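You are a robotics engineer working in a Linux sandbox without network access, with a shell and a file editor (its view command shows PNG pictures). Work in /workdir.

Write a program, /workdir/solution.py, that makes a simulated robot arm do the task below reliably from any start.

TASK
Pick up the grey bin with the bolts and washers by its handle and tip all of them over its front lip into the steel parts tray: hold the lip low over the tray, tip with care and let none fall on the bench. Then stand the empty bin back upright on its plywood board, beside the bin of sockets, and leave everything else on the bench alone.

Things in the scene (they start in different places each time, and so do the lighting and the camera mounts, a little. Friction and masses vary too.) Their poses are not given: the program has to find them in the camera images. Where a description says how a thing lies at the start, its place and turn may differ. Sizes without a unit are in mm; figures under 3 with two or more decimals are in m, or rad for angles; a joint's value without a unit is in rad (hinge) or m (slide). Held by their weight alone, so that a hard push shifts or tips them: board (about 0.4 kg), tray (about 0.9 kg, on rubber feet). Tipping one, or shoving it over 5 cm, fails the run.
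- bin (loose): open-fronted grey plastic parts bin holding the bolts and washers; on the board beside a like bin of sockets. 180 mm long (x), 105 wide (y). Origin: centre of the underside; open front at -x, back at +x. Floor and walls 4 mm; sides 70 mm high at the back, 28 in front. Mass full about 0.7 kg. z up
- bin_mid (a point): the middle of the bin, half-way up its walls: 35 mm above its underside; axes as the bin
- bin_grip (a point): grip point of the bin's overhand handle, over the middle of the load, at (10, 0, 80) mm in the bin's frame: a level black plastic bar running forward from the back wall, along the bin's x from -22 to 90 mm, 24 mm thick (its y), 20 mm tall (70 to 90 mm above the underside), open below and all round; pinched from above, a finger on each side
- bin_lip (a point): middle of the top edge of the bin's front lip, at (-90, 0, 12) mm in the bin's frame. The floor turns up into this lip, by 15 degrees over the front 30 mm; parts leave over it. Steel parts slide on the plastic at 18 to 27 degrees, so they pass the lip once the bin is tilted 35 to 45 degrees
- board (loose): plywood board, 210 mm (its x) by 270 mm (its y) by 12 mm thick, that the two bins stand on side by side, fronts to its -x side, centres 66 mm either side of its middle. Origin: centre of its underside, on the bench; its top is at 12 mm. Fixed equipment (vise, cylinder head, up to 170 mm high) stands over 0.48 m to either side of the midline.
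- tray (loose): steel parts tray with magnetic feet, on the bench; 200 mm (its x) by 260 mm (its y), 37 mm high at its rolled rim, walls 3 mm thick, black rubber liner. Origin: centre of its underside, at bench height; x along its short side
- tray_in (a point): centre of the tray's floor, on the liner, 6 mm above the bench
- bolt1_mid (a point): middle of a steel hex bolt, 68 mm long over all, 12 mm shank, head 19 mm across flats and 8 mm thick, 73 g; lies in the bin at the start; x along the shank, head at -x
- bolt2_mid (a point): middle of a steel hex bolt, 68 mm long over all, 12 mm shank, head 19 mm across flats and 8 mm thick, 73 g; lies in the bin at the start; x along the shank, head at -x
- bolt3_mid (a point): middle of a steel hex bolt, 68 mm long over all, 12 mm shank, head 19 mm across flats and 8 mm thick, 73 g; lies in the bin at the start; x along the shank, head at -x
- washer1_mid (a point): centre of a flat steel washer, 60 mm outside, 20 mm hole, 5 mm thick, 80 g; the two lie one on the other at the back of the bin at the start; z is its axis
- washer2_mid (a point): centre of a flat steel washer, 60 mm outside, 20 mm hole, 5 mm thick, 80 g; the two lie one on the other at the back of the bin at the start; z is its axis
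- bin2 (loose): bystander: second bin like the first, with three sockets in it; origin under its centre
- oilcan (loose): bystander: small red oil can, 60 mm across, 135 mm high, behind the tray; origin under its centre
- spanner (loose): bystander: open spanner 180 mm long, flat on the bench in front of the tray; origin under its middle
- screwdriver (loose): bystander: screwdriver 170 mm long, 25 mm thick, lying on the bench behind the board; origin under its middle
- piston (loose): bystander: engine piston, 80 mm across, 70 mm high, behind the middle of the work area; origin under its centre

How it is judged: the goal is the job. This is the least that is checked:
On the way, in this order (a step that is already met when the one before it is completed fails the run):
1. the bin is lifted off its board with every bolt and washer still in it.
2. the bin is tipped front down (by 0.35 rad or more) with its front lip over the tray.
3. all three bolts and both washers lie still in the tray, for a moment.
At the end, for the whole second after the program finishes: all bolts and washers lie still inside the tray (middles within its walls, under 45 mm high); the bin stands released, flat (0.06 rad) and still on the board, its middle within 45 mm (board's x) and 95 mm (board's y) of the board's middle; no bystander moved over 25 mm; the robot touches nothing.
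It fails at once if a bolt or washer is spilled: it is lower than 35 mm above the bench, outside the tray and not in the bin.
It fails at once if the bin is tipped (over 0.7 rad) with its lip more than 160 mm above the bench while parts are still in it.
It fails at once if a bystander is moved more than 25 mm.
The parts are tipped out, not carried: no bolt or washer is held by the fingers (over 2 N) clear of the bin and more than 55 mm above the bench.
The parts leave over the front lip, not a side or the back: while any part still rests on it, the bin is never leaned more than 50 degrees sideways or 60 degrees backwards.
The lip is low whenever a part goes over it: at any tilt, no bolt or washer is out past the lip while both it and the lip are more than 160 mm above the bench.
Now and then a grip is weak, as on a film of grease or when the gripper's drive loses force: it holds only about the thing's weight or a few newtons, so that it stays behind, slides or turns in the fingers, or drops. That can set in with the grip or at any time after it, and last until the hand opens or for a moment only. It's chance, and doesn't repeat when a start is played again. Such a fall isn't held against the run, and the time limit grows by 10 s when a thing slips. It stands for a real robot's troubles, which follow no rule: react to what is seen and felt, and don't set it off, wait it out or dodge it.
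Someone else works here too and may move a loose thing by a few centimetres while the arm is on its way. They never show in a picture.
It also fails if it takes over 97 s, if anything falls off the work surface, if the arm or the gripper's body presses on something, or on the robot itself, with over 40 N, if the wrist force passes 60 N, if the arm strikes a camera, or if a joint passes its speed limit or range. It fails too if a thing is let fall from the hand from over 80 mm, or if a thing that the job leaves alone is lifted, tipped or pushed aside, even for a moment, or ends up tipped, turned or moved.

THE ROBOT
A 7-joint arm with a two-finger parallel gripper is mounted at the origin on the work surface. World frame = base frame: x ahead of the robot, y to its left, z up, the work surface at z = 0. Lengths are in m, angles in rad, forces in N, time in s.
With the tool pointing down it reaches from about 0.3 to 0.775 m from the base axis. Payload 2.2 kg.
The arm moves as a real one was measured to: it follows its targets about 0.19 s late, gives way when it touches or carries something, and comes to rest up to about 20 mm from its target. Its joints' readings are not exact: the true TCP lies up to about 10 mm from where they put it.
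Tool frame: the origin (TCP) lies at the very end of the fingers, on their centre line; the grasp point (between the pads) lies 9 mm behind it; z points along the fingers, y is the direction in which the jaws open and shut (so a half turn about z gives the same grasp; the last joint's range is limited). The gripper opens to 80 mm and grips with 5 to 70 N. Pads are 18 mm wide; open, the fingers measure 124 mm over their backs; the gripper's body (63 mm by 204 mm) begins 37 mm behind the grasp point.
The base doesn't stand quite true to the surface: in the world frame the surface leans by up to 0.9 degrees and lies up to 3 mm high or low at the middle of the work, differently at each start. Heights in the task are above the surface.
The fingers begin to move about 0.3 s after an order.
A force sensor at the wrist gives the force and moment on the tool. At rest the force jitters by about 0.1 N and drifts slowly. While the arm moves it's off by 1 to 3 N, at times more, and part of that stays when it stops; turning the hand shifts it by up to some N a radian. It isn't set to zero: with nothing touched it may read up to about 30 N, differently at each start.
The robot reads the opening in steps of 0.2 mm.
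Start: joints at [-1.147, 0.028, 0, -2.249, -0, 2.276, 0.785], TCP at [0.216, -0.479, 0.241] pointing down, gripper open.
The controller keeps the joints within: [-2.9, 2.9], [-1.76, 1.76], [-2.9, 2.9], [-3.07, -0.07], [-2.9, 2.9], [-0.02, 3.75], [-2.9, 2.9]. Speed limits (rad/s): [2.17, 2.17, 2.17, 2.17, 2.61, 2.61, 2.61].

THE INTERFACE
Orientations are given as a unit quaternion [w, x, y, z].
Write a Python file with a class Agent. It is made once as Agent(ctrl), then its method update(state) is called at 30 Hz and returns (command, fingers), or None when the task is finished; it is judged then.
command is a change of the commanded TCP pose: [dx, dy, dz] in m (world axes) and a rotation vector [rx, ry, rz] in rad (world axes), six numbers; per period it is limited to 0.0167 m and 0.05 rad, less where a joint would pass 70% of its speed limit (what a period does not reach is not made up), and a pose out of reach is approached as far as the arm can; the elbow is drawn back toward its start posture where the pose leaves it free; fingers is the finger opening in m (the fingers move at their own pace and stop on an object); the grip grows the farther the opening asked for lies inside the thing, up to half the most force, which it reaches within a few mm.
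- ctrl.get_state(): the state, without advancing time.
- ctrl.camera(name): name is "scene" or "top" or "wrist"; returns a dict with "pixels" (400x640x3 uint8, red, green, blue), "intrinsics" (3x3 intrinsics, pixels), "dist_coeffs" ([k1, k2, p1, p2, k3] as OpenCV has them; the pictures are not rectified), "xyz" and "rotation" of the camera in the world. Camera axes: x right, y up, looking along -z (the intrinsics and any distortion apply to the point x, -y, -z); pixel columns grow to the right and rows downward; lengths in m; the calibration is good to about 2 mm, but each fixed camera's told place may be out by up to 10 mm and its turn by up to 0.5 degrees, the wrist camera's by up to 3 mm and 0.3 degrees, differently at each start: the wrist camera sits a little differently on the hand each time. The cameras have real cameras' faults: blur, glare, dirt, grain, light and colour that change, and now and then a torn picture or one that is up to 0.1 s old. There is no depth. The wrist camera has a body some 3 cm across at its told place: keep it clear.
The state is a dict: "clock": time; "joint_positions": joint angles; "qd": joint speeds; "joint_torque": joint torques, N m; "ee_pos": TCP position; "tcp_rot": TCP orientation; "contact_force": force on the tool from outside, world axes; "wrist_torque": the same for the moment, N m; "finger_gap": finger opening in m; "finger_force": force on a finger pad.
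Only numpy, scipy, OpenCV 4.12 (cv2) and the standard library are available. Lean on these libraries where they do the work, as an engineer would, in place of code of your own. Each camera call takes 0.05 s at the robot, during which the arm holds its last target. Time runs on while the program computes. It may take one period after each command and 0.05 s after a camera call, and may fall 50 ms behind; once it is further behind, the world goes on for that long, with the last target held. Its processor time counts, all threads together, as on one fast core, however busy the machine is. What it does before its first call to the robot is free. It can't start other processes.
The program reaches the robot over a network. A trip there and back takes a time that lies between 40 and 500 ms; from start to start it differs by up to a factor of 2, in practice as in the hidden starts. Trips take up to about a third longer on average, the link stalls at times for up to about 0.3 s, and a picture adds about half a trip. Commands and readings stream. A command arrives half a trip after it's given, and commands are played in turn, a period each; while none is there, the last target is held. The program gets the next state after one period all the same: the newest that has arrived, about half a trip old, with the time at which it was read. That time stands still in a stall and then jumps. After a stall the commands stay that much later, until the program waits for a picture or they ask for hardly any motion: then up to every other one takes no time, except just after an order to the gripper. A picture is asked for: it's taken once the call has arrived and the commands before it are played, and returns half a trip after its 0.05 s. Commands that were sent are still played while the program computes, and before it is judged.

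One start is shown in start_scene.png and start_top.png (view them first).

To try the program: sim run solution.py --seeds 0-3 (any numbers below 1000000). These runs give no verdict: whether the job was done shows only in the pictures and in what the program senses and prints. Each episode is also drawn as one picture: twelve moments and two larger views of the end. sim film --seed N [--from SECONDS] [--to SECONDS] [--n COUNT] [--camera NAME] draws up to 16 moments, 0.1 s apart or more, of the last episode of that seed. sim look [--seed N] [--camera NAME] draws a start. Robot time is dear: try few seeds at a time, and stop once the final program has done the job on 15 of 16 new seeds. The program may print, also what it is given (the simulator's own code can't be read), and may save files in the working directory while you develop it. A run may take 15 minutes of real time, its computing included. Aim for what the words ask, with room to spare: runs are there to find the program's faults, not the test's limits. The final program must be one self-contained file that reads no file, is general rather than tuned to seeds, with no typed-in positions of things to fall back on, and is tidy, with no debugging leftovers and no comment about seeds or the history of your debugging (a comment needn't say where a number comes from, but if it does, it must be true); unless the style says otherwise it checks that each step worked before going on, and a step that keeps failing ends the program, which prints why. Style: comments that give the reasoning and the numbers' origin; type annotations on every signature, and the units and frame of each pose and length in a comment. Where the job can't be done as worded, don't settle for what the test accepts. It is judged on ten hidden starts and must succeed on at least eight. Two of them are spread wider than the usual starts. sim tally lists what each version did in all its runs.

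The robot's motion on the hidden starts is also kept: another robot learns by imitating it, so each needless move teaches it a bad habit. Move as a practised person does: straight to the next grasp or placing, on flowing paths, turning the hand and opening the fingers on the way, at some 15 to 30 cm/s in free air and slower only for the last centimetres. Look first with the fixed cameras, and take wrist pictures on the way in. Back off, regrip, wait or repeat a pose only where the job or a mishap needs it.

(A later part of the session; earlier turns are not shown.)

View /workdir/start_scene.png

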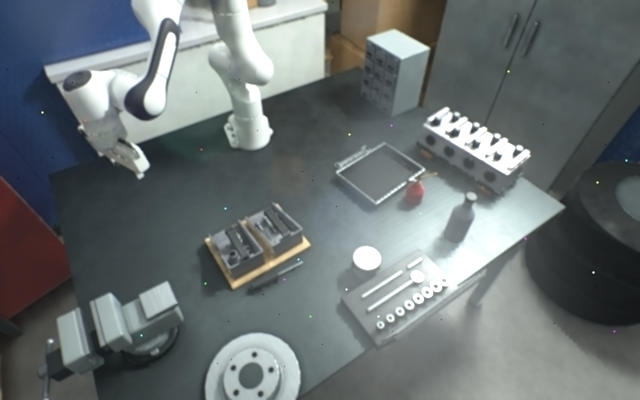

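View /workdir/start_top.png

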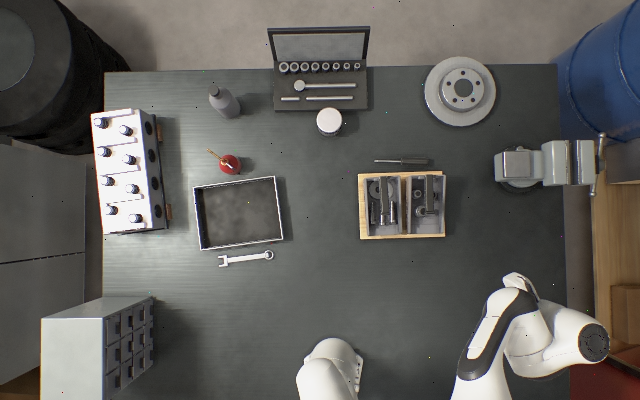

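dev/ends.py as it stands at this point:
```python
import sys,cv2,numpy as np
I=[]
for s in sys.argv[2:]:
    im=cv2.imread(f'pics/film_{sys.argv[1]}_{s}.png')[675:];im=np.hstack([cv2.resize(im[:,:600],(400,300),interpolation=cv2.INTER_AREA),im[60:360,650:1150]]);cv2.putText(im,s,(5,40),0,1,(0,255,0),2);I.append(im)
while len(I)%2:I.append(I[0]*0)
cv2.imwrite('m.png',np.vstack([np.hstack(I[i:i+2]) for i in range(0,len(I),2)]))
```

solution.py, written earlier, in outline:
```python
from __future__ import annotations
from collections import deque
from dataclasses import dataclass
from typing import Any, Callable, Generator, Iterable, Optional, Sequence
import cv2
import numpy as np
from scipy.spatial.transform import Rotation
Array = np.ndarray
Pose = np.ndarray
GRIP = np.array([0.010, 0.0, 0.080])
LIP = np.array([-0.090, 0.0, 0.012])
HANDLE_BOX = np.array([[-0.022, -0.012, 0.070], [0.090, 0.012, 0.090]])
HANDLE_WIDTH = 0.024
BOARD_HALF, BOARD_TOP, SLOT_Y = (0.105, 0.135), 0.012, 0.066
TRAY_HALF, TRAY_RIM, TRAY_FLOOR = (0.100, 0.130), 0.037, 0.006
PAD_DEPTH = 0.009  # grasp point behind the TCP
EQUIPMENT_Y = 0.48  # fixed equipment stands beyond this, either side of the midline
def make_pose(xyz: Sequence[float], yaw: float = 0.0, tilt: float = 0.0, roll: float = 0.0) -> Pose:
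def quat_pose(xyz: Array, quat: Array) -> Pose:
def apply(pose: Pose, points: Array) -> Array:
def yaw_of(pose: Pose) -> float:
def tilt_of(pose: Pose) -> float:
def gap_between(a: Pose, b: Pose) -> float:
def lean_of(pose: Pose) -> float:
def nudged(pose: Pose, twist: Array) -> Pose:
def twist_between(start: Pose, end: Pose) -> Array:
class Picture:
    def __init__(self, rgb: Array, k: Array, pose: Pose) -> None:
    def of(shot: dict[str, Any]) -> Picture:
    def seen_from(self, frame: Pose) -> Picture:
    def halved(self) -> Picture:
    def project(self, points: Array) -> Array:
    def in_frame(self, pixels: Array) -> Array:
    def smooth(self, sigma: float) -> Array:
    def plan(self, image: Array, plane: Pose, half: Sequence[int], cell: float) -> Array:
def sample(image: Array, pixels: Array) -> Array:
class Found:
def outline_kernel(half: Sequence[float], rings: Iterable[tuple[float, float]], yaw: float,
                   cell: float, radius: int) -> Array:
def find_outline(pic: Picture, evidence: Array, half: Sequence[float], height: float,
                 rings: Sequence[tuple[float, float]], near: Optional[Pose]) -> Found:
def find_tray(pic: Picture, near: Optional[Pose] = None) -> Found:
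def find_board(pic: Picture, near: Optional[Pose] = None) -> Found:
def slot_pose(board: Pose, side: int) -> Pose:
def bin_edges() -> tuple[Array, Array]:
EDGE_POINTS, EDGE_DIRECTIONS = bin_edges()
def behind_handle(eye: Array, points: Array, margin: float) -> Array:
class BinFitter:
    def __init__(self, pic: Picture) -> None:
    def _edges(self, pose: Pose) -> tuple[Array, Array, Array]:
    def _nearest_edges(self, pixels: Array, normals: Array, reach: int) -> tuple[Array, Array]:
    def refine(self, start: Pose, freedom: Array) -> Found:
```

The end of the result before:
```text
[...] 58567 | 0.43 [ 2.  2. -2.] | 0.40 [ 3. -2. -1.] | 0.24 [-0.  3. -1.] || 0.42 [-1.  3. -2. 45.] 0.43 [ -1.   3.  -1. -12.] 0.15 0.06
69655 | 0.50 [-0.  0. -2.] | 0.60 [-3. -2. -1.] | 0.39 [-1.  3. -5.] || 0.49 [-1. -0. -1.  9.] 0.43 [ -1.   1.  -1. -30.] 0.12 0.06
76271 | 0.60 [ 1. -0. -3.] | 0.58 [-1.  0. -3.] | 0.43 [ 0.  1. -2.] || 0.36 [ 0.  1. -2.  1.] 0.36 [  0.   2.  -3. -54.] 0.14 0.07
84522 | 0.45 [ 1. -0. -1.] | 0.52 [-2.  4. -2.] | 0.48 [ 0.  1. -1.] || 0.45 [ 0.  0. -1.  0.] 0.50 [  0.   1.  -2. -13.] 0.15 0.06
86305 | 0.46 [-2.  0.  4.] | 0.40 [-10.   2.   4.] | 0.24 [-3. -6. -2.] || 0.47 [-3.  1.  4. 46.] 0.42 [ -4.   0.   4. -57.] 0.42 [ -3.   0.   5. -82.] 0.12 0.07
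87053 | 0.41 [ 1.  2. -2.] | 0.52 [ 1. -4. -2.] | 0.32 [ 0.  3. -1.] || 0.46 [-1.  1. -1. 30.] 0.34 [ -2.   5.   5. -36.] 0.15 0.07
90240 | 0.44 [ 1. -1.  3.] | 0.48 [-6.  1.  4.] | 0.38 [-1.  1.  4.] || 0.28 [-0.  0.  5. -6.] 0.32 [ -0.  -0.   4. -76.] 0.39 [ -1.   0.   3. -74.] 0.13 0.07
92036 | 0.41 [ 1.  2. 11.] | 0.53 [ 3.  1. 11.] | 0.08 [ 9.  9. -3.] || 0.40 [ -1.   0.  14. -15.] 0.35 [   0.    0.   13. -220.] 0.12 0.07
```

```bash
cd /workdir; sim run dev/logged.py --seeds 28-39 > out.txt; grep -v "drawn\|printed" out.txt | cut -c1-170 | sed 's/peaks.*limit)//'; n=$(grep -o "film_[0-9]*" out.txt | tail -1 | cut -d_ -f2); python3 dev/ends.py $n $(seq 28 39)
```

View /workdir/m.png

```text
seed 28: ran (24.17 s, 0.66 s of it while the program computed)
  : {'wrist_N': 8.48, 'joint_speed': 0.35}
    id 20177
      0.0 s  DBG board [ 0.466 -0.262] 0.72 tray [0.448 0.306] 0.96 [0.023 0.224]
      2.3 s  DBG bin 0.43 bolts 0.83 [ 0.009 -0.016  0.003 -0.018 -0.019  0.022]
      2.3 s  DBG displaced False [-0.001  0.001] tray [0.004 0.   ] scene [0.004 0.006]
      4.7 s  DBG at grip [-0.002  0.001  0.001  0.004  0.006 -0.004] fit 0.22 miss [0.002 0.002 0.001]
      8.8 s  DBG tray top 0.65 [ 0.    -0.002  0.     0.     0.    -0.   ]
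      8.8 s  DBG held 0.13 [ 0.001 -0.003 -0.015  0.001  0.099 -0.001]
      8.8 s  DBG held 0.16 [ 0.012 -0.003 -0.013  0.001 -0.401 -0.001]
     14.0 s  DBG held 0.28 [ 0.001  0.002  0.001 -0.003  0.006 -0.   ]
     14.0 s  DBG tilt 1.04 bolts 0.01
     14.0 s  DBG board 1.22 [ 0.     0.002  0.     0.     0.    -0.   ]
     20.5 s  DBG down True [-0.005  0.004  0.004  0.006  0.004  0.007]
     22.4 s  DBG refind 0.45
     22.4 s  DBG end clutter 0.03 [ 0.002 -0.001  0.001 -0.012 -0.006 -0.006]
     22.4 s  Done: the empty bin stands on its board.
seed 29: ran (21.44 s, 0.57 s of it while the program computed)
  : {'wrist_N': 9.2, 'joint_speed': 0.4}
    id 94299
      0.0 s  DBG board [ 0.49  -0.306] 0.83 tray [0.392 0.19 ] 0.95 [0.352 0.012]
      2.4 s  DBG bin 0.30 bolts 1.09 [ 0.004 -0.007  0.009 -0.015 -0.001  0.049]
      2.4 s  DBG displaced False [ 0.002 -0.001] tray [ 0.004 -0.002] scene [ 0.018 -0.008]
      4.6 s  DBG at grip [-0.    -0.     0.001  0.002  0.008 -0.003] fit 0.28 miss [-0.001  0.002 -0.   ]
      7.9 s  DBG tray top 0.57 [ 0.    -0.002  0.     0.     0.    -0.   ]
      7.9 s  DBG held 0.34 [-0.002 -0.001  0.    -0.005  0.02  -0.003]
     12.7 s  DBG held 0.30 [-0.002  0.    -0.    -0.    -0.021 -0.002]
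     12.7 s  DBG tilt 0.98 bolts 0.12
     12.7 s  DBG board 1.05 [ 0.    -0.002  0.     0.     0.    -0.   ]
     18.2 s  DBG down True [-0.005  0.001  0.003 -0.004  0.006  0.014]
     19.8 s  DBG refind 0.36
     19.8 s  DBG end clutter 0.12 [-0.    -0.003  0.    -0.021 -0.003  0.004]
     19.8 s  Done: the empty bin stands on its board.
seed 30: ran (22.89 s, 0.69 s of it while the program computed)
  : {'wrist_N': 8.84, 'joint_speed': 0.4}
    id 27077
      0.0 s  DBG board [ 0.504 -0.27 ] 0.81 tray [0.516 0.208] 0.96 [0.047 0.558]
      2.6 s  DBG bin 0.51 bolts 0.35 [ 0.009 -0.007  0.003 -0.018 -0.025  0.026]
      2.6 s  DBG odds 42.67 1 0.37
      2.6 s  DBG displaced False [-0.002 -0.001] tray [0.007 0.   ] scene [0.02  0.002]
      5.1 s  DBG at grip [-0.002  0.     0.001  0.005  0.015 -0.001] fit 0.38 miss [0.    0.002 0.   ]
      8.7 s  DBG tray top 0.52 [ 0.  0.  0.  0.  0. -0.]
      8.7 s  DBG held 0.40 [-0.     0.001 -0.004 -0.002  0.036 -0.002]
     13.5 s  DBG held 0.35 [-0.     0.001 -0.005 -0.003 -0.016 -0.001]
     13.5 s  DBG tilt 0.99 bolts 0.06
     13.5 s  DBG board 1.18 [ 0.     0.002  0.     0.     0.    -0.01 ]
     19.2 s  DBG down True [-0.008  0.003  0.005  0.001  0.022  0.014]
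     21.0 s  DBG refind 0.49
     21.0 s  DBG end clutter 0.08 [-0.001 -0.     0.    -0.016 -0.01   0.007]
     21.0 s  Done: the empty bin stands on its board.
seed 31: ran (23.67 s, 0.63 s of it while the program computed)
  : {'wrist_N': 8.44, 'joint_speed': 0.68}
    id 77116
      0.0 s  DBG board [0.52 0.23] 0.88 tray [ 0.51  -0.224] 0.81 [0.824 0.046]
      4.2 s  DBG bin 0.45 bolts 0.59 [-0.005 -0.008  0.005 -0.004 -0.     0.004]
      4.2 s  DBG displaced False [-0.003 -0.003] tray [-0.005 -0.004] scene [-0.016 -0.008]
      6.5 s  DBG at grip [ 0.    -0.003 -0.    -0.017  0.007  0.005] fit 0.32 miss [-0.004  0.003  0.002]
      9.7 s  DBG tray top 0.33 [ 0.002 -0.002  0.     0.     0.    -0.   ]
      9.7 s  DBG held 0.44 [-0.005 -0.001  0.001  0.001  0.039 -0.   ]
     14.7 s  DBG held 0.15 [-0.001 -0.002  0.012 -0.002 -0.216  0.001]
     14.7 s  DBG held 0.16 [-0.001 -0.002  0.012 -0.002 -0.21   0.001]
     14.7 s  DBG tilt 1.05 bolts 0.04
     14.7 s  DBG board 1.14 [ 0.  0.  0.  0.  0. -0.]
     20.3 s  DBG down True [-0.013 -0.003  0.006 -0.006  0.023 -0.002]
     21.9 s  DBG refind 0.43
     21.9 s  DBG end clutter 0.05 [-0.008 -0.004 -0.    -0.003 -0.005 -0.007]
     21.9 s  Done: the empty bin stands on its board.
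seed 32: ran (22.42 s, 0.57 s of it while the program computed)
  : {'wrist_N': 8.02, 'joint_speed': 0.4}
    id 81057
      0.0 s  DBG board [ 0.576 -0.2  ] 0.62 tray [0.494 0.204] 0.79 [0.022 0.526]
      2.7 s  DBG bin 0.44 bolts 0.78 [ 0.01  -0.023  0.007 -0.019 -0.008 -0.057]
      2.7 s  DBG displaced False [0.002 0.011] tray [ 0.    -0.016] scene [-0.008 -0.016]
      5.0 s  DBG at grip [-0.004 -0.     0.001 -0.001  0.016  0.009] fit 0.38 miss [0.002 0.002 0.   ]
      8.4 s  DBG tray top 0.51 [ 0.    -0.002  0.     0.     0.    -0.01 ]
      8.4 s  DBG held 0.45 [ 0.001  0.001 -0.    -0.001  0.021 -0.01 ]
     13.4 s  DBG held 0.27 [-0.     0.005  0.006 -0.002  0.031  0.001]
     13.4 s  DBG tilt 1.05 bolts 0.04
     13.4 s  DBG board 0.86 [0.002 0.    0.    0.    0.    0.01 ]
     18.9 s  DBG down True [-0.007  0.004  0.009 -0.002  0.021  0.012]
     20.5 s  DBG refind 0.53
     20.5 s  DBG end clutter 0.06 [-0.001 -0.004  0.    -0.016 -0.005 -0.005]
     20.5 s  Done: the empty bin stands on its board.
seed 33: ran (24.32 s, 0.65 s of it while the program computed)
  : {'wrist_N': 8.98, 'joint_speed': 0.62}
    id 07724
      0.0 s  DBG board [0.512 0.228] 0.79 tray [ 0.562 -0.23 ] 0.77 [0.003 0.184]
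      3.8 s  DBG bin 0.47 bolts 0.67 [ 0.014 -0.007  0.    -0.004 -0.007 -0.035]
      3.8 s  DBG displaced False [-0.001  0.004] tray [0. 0.] scene [0. 0.]
      6.3 s  DBG at grip [-0.003 -0.003  0.    -0.013  0.013  0.011] fit 0.32 miss [-0.     0.003 -0.002]
      9.5 s  DBG tray top 0.36 [ 0.    -0.002  0.     0.     0.    -0.01 ]
      9.5 s  DBG held 0.47 [-0.001  0.001 -0.    -0.011  0.019  0.   ]
     14.5 s  DBG held 0.29 [-0.002  0.005  0.006 -0.004 -0.006  0.001]
     14.5 s  DBG held 0.28 [-0.002  0.005  0.007 -0.004 -0.009  0.002]
     14.5 s  DBG tilt 1.05 bolts 0.03
     14.5 s  DBG board 1.04 [ 0.  0.  0.  0.  0. -0.]
     20.8 s  DBG down True [-0.009 -0.001  0.003 -0.004  0.011 -0.005]
     22.5 s  DBG refind 0.57
     22.5 s  DBG end clutter 0.04 [-0.002 -0.001 -0.    -0.008 -0.004  0.   ]
     22.5 s  Done: the empty bin stands on its board.
seed 34: ran (23.13 s, 0.57 s of it while the program computed)
  : {'wrist_N': 8.4, 'joint_speed': 0.36}
    id 64804
      0.0 s  DBG board [ 0.494 -0.25 ] 0.99 tray [0.444 0.244] 0.96 [0.015 0.412]
      2.4 s  DBG bin 0.43 bolts 1.34 [ 0.009  0.001 -0.001 -0.003 -0.017  0.026]
      2.4 s  DBG displaced False [0.002 0.005] tray [0. 0.] scene [0.    0.006]
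      4.9 s  DBG at grip [-0.002 -0.     0.001  0.005  0.014 -0.001] fit 0.38 miss [-0.     0.003  0.001]
      8.6 s  DBG tray top 0.56 [ 0.    -0.002  0.     0.     0.     0.01 ]
      8.6 s  DBG held 0.39 [ 0.     0.002  0.001 -0.003  0.016 -0.008]
     13.4 s  DBG held 0.30 [ 0.     0.002  0.001 -0.001 -0.014 -0.002]
     13.4 s  DBG tilt 1.00 bolts 0.02
     13.4 s  DBG board 1.30 [ 0.     0.002  0.     0.     0.    -0.   ]
     19.5 s  DBG down True [-0.009  0.003  0.003  0.009  0.012  0.009]
     21.3 s  DBG refind 0.56
     21.3 s  DBG end clutter 0.06 [-0.003 -0.002  0.    -0.014 -0.004 -0.004]
     21.3 s  Done: the empty bin stands on its board.
seed 35: ran (22.09 s, 0.57 s of it while the program computed)
  : {'wrist_N': 9.27, 'joint_speed': 0.7}
    id 30444
      0.0 s  DBG board [0.572 0.136] 0.74 tray [ 0.414 -0.274] 0.94 [0.006 0.612]
      3.6 s  DBG bin 0.50 bolts 0.41 [ 0.011 -0.005  0.002  0.005 -0.02   0.045]
      3.6 s  DBG displaced False [0.001 0.007] tray [ 0.002 -0.008] scene [ 0.002 -0.01 ]
      6.1 s  DBG at grip [-0.001 -0.002  0.    -0.012  0.013 -0.002] fit 0.37 miss [-0.001  0.002  0.   ]
      8.9 s  DBG tray top 0.21 [ 0.    -0.002  0.     0.     0.    -0.   ]
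      8.9 s  DBG held 0.46 [-0.002  0.001  0.    -0.005  0.039 -0.001]
     13.7 s  DBG held 0.31 [-0.003  0.005  0.006 -0.002 -0.062  0.002]
     13.7 s  DBG tilt 0.95 bolts 0.01
     13.7 s  DBG board 1.04 [ 0.002  0.002  0.     0.     0.    -0.   ]
     18.4 s  DBG down True [-0.015  0.001  0.009  0.007  0.023  0.007]
     20.2 s  DBG refind 0.56
     20.2 s  DBG end clutter 0.06 [-0.004 -0.006 -0.    -0.001 -0.009  0.014]
     20.2 s  Done: the empty bin stands on its board.
seed 36: ran (22.52 s, 0.57 s of it while the program computed)
  : {'wrist_N': 8.08, 'joint_speed': 0.41}
    id 72426
      0.0 s  DBG board [ 0.534 -0.138] 0.75 tray [0.45  0.202] 0.87 [0.038 0.704]
      2.6 s  DBG bin 0.54 bolts 0.46 [ 0.006 -0.005  0.003 -0.014 -0.013  0.006]
      2.6 s  DBG displaced False [-0.001  0.008] tray [0.004 0.   ] scene [0.004 0.01 ]
      4.9 s  DBG at grip [-0.001 -0.     0.001  0.001  0.013 -0.001] fit 0.41 miss [-0.001  0.002  0.   ]
      8.4 s  DBG tray top 0.49 [ 0.    -0.006  0.     0.     0.    -0.   ]
      8.4 s  DBG held 0.45 [-0.002 -0.     0.001 -0.006  0.018 -0.009]
     13.3 s  DBG held 0.35 [-0.002 -0.    -0.002 -0.004  0.044 -0.006]
     13.3 s  DBG tilt 1.06 bolts 0.03
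     13.3 s  DBG board 0.99 [ 0.  0.  0.  0.  0. -0.]
     19.2 s  DBG down True [-0.007  0.001  0.003  0.     0.005  0.007]
     20.9 s  DBG refind 0.61
     20.9 s  DBG end clutter 0.07 [-0.001 -0.003  0.    -0.014 -0.005  0.001]
     20.9 s  Done: the empty bin stands on its board.
seed 37: ran (24.32 s, 0.53 s of it while the program computed)
  : {'wrist_N': 8.17, 'joint_speed': 0.6}
    id 63545
      0.0 s  DBG board [0.518 0.304] 0.47 tray [ 0.484 -0.314] 0.86 [0.005 0.121]
      3.9 s  DBG bin 0.47 bolts 0.70 [-0.     0.001 -0.004 -0.015  0.008 -0.019]
      3.9 s  DBG displaced False [-0.005  0.007] tray [0.001 0.   ] scene [0.002 0.006]
      6.4 s  DBG at grip [-0.    -0.004 -0.    -0.016  0.009  0.014] fit 0.35 miss [-0.003  0.003 -0.001]
      9.8 s  DBG tray top 0.19 [-0.048 -0.006  0.     0.     0.    -0.05 ]
      9.8 s  DBG tray scene 0.73 [ 0.002  0.     0.     0.     0.    -0.01 ]
      9.8 s  DBG held 0.35 [-0.004  0.001  0.001 -0.006  0.033 -0.002]
     14.9 s  DBG held 0.38 [-0.004  0.001  0.001 -0.004 -0.003 -0.004]
     14.9 s  DBG tilt 1.02 bolts 0.01
     14.9 s  DBG board 0.40 [0.   0.01 0.   0.   0.   0.04]
     20.7 s  DBG down True [-0.01  -0.002  0.002 -0.013  0.01  -0.001]
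     22.5 s  DBG refind 0.54
     22.5 s  DBG end clutter 0.06 [-0.002 -0.002  0.    -0.017 -0.008 -0.002]
     22.5 s  Done: the empty bin stands on its board.
seed 38: ran (22.83 s, 0.72 s of it while the program computed)
  : {'wrist_N': 9.15, 'joint_speed': 0.34}
    id 48661
      0.0 s  DBG board [ 0.468 -0.172] 0.86 tray [0.552 0.212] 0.97 [0.027 0.378]
      2.4 s  DBG bin 0.54 bolts 0.26 [-0.002 -0.018  0.006 -0.027 -0.025  0.023]
      2.4 s  DBG odds 51.00 1 0.38
      2.4 s  DBG displaced False [-0.001  0.002] tray [-0.004 -0.018] scene [-0.008 -0.018]
      4.9 s  DBG at grip [-0.     0.     0.001  0.004  0.005 -0.006] fit 0.29 miss [-0.001  0.002  0.   ]
      8.2 s  DBG tray top 0.49 [ 0.    -0.002  0.     0.     0.    -0.01 ]
      8.2 s  DBG held 0.36 [-0.001 -0.001  0.    -0.001  0.021 -0.002]
     13.1 s  DBG held 0.27 [-0.     0.    -0.    -0.003 -0.026 -0.002]
     13.1 s  DBG tilt 0.99 bolts 0.04
     13.1 s  DBG board 1.18 [ 0.  0.  0.  0.  0. -0.]
     19.0 s  DBG down True [-0.005  0.003  0.003 -0.002  0.011 -0.005]
     20.9 s  DBG refind 0.54
     20.9 s  DBG end clutter 0.05 [-0.001 -0.001  0.    -0.021 -0.01  -0.012]
     20.9 s  Done: the empty bin stands on its board.
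seed 39: ran (24.63 s, 0.58 s of it while the program computed)
  : {'wrist_N': 8.33, 'joint_speed': 0.65}
    id 50252
      0.0 s  DBG board [0.56  0.214] 0.57 tray [ 0.58 -0.18] 0.89 [0.656 0.001]
      4.2 s  DBG bin 0.39 bolts 0.82 [ 0.005 -0.005  0.007  0.002 -0.001 -0.021]
      4.2 s  DBG displaced False [-0.004 -0.003] tray [0.005 0.   ] scene [0.01  0.004]
      6.6 s  DBG at grip [ 0.    -0.002 -0.    -0.013  0.009 -0.001] fit 0.27 miss [-0.003  0.001  0.002]
      9.8 s  DBG tray top 0.40 [ 0.    -0.002  0.     0.     0.    -0.02 ]
      9.8 s  DBG held 0.54 [-0.003 -0.001  0.001  0.008  0.037 -0.   ]
     14.8 s  DBG held 0.32 [-0.003 -0.001  0.003 -0.002 -0.001 -0.002]
     14.8 s  DBG tilt 1.01 bolts 0.01
     14.8 s  DBG board 0.95 [ 0.    -0.002  0.     0.     0.     0.02 ]
     20.8 s  DBG down True [-0.012 -0.002  0.004 -0.002  0.016 -0.005]
     22.7 s  DBG refind 0.47
     22.7 s  DBG end clutter 0.05 [-0.004 -0.001  0.     0.006 -0.012 -0.001]
     22.7 s  Done: the empty bin stands on its board.
12 run
```

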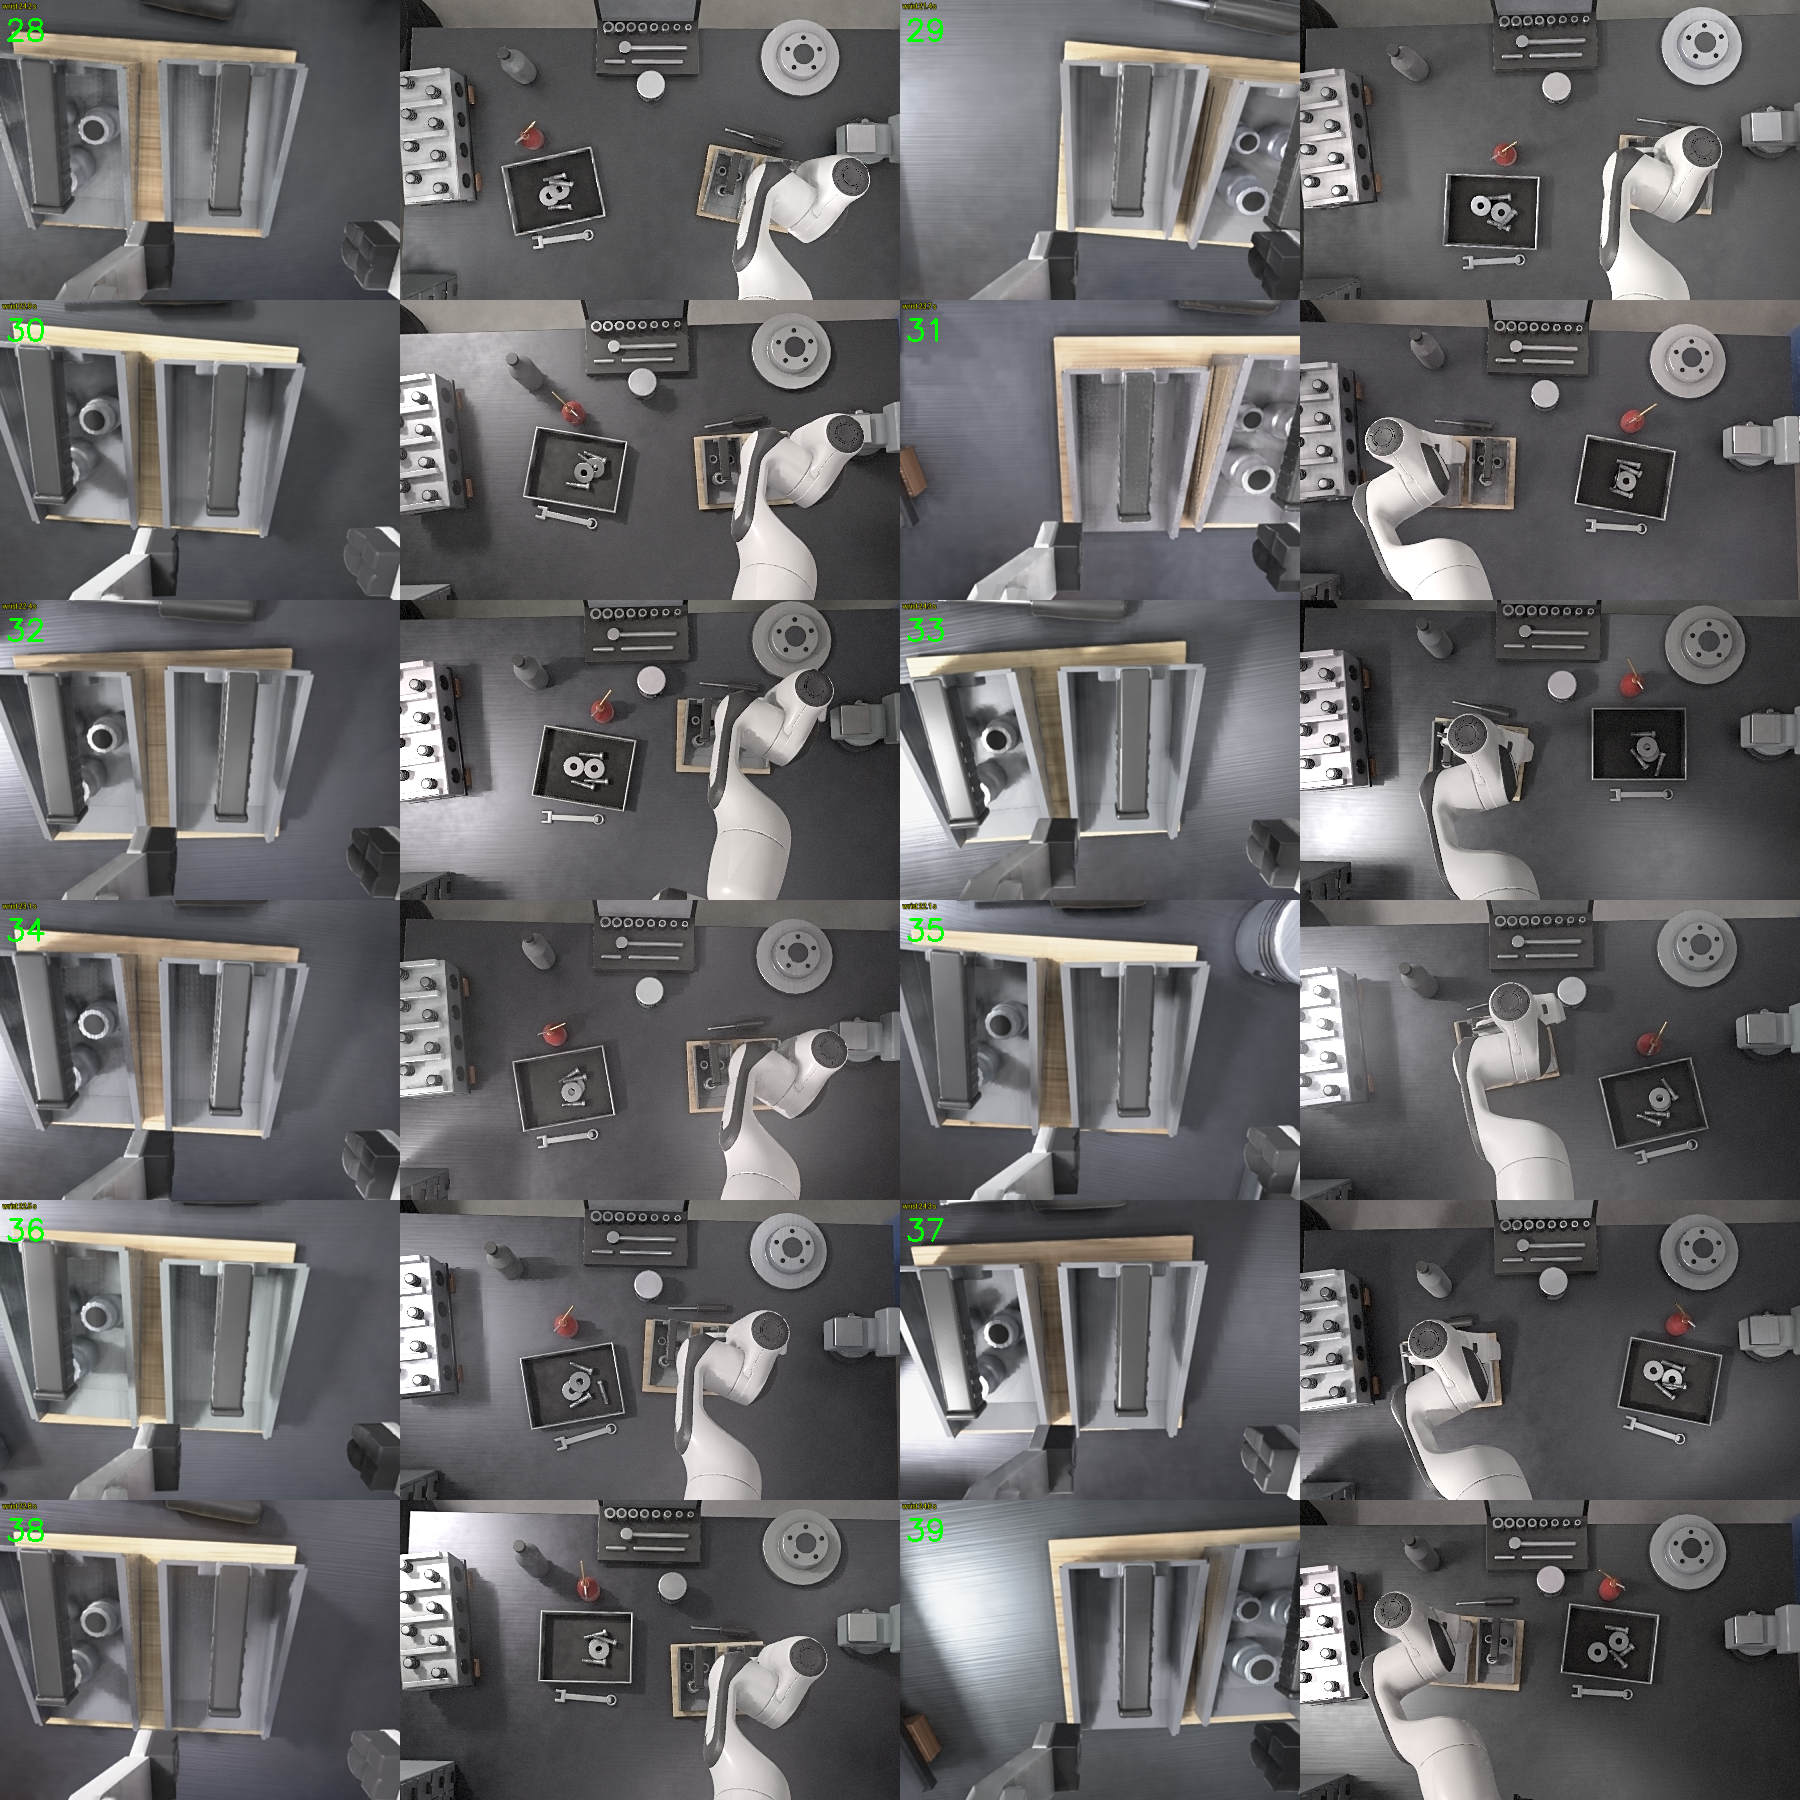

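```bash
cd /workdir; python3 dev/show.py plot 30444 94299; cat > dev/t7.py <<'E'
import sys;sys.path.insert(0,'.')
from solution import *
import pickle,glob
nom=lambda s:quat_pose(s['ee_pos'],s['tcp_rot'])@np.linalg.inv(make_pose(GRIP)@TOOL_IN_GRIP)
I=[]
for i,j in (('20177',2),('77116',3),('07724',3),('81057',3),('30444',3),('94299',3)):
    P=[p for p in pickle.load(open(f'data/r{i}.pkl','rb'))['pics'] if p[0]=='wrist'];mount=np.linalg.inv(nom(P[1][2]))@Picture.of(P[1][1]).pose
    p=Picture.of(P[j][1]);n=p.pose@np.linalg.inv(mount);x=find_held_bin(p,n);im=np.ascontiguousarray(p.rgb[...,::-1]);print(i,x.score,(place_of(x.pose)-place_of(np.eye(4))).round(3))
    for u in p.project(apply(n@x.pose,EDGE_POINTS)): cv2.circle(im,tuple(np.round(np.clip(u,-999,999)*8).astype(int)),12,(0,0,255),-1,cv2.LINE_AA,3)
    I.append(im)
cv2.imwrite('m2.png',np.vstack([np.hstack(I[:3]),np.hstack(I[3:])]))
for f in sorted(glob.glob('data/r*.pkl')):
    L=pickle.load(open(f,'rb'))['log'];ff=np.array([l[0]['finger_force'] for l in L]);k=np.flatnonzero(ff>30);Q=np.array([l[0]['joint_positions'] for l in L])
    lo=np.array([-2.9,-1.76,-2.9,-3.07,-2.9,-.02,-2.9]);hi=np.array([2.9,1.76,2.9,-.07,2.9,3.75,2.9])
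    lip=min((apply(nom(l[0]),LIP)[2]-nom(L[k[0]][0])[2,3]+.012) for l in L if l[1][4]>.3)
    print(f,'min ff %.1f  joint margin %.2f lip %.3f'%(ff[k[0]:k[-1]].min(),np.minimum(Q-lo,hi-Q).min(),lip))
E
python3 dev/t7.py
```

View /workdir/m.png

View /workdir/m2.png

```text
20177 0.12664183837865509 [ 0.001 -0.003 -0.015  0.001  0.099 -0.001]
77116 0.1465210656717159 [-0.001 -0.002  0.012 -0.002 -0.216  0.001]
07724 0.2922362646401756 [-0.002  0.005  0.006 -0.004 -0.006  0.001]
81057 0.2721841092086231 [-0.     0.005  0.006 -0.002  0.031  0.001]
30444 0.3076992219409904 [-0.003  0.005  0.006 -0.002 -0.062  0.002]
94299 0.29614313637050715 [-0.002  0.    -0.    -0.    -0.021 -0.002]
data/r07724.pkl min ff 34.9  joint margin 0.44 lip 0.037
data/r20177.pkl min ff 34.9  joint margin 0.60 lip 0.037
data/r27077.pkl min ff 29.4  joint margin 0.82 lip 0.041
data/r28623.pkl min ff 34.9  joint margin 0.82 lip 0.047
data/r30444.pkl min ff 35.0  joint margin 0.59 lip 0.039
data/r40939.pkl min ff 34.9  joint margin 0.36 lip 0.051
data/r44728.pkl min ff 34.8  joint margin 0.75 lip 0.042
data/r48661.pkl min ff 34.6  joint margin 0.76 lip 0.039
data/r50252.pkl min ff 31.8  joint margin 0.45 lip 0.039
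data/r51647.pkl min ff 35.0  joint margin 0.43 lip 0.048
data/r58567.pkl min ff 31.9  joint margin 0.55 lip 0.056
data/r63545.pkl min ff 35.0  joint margin 0.42 lip 0.039
data/r64804.pkl min ff 34.9  joint margin 0.62 lip 0.033
data/r69655.pkl min ff 34.6  joint margin 0.70 lip 0.050
data/r72426.pkl min ff 34.9  joint margin 0.68 lip 0.036
data/r76271.pkl min ff 34.7  joint margin 0.45 lip 0.045
data/r77116.pkl min ff 34.9  joint margin 0.39 lip 0.039
data/r81057.pkl min ff 34.9  joint margin 0.73 lip 0.032
data/r84522.pkl min ff 34.7  joint margin 0.67 lip 0.049
data/r86305.pkl min ff 34.9  joint margin 0.47 lip 0.050
data/r87053.pkl min ff 34.9  joint margin 0.37 lip 0.048
data/r90240.pkl min ff 35.0  joint margin 0.74 lip 0.048
data/r92036.pkl min ff 35.0  joint margin 0.30 lip 0.057
data/r94299.pkl min ff 34.6  joint margin 0.47 lip 0.032
```

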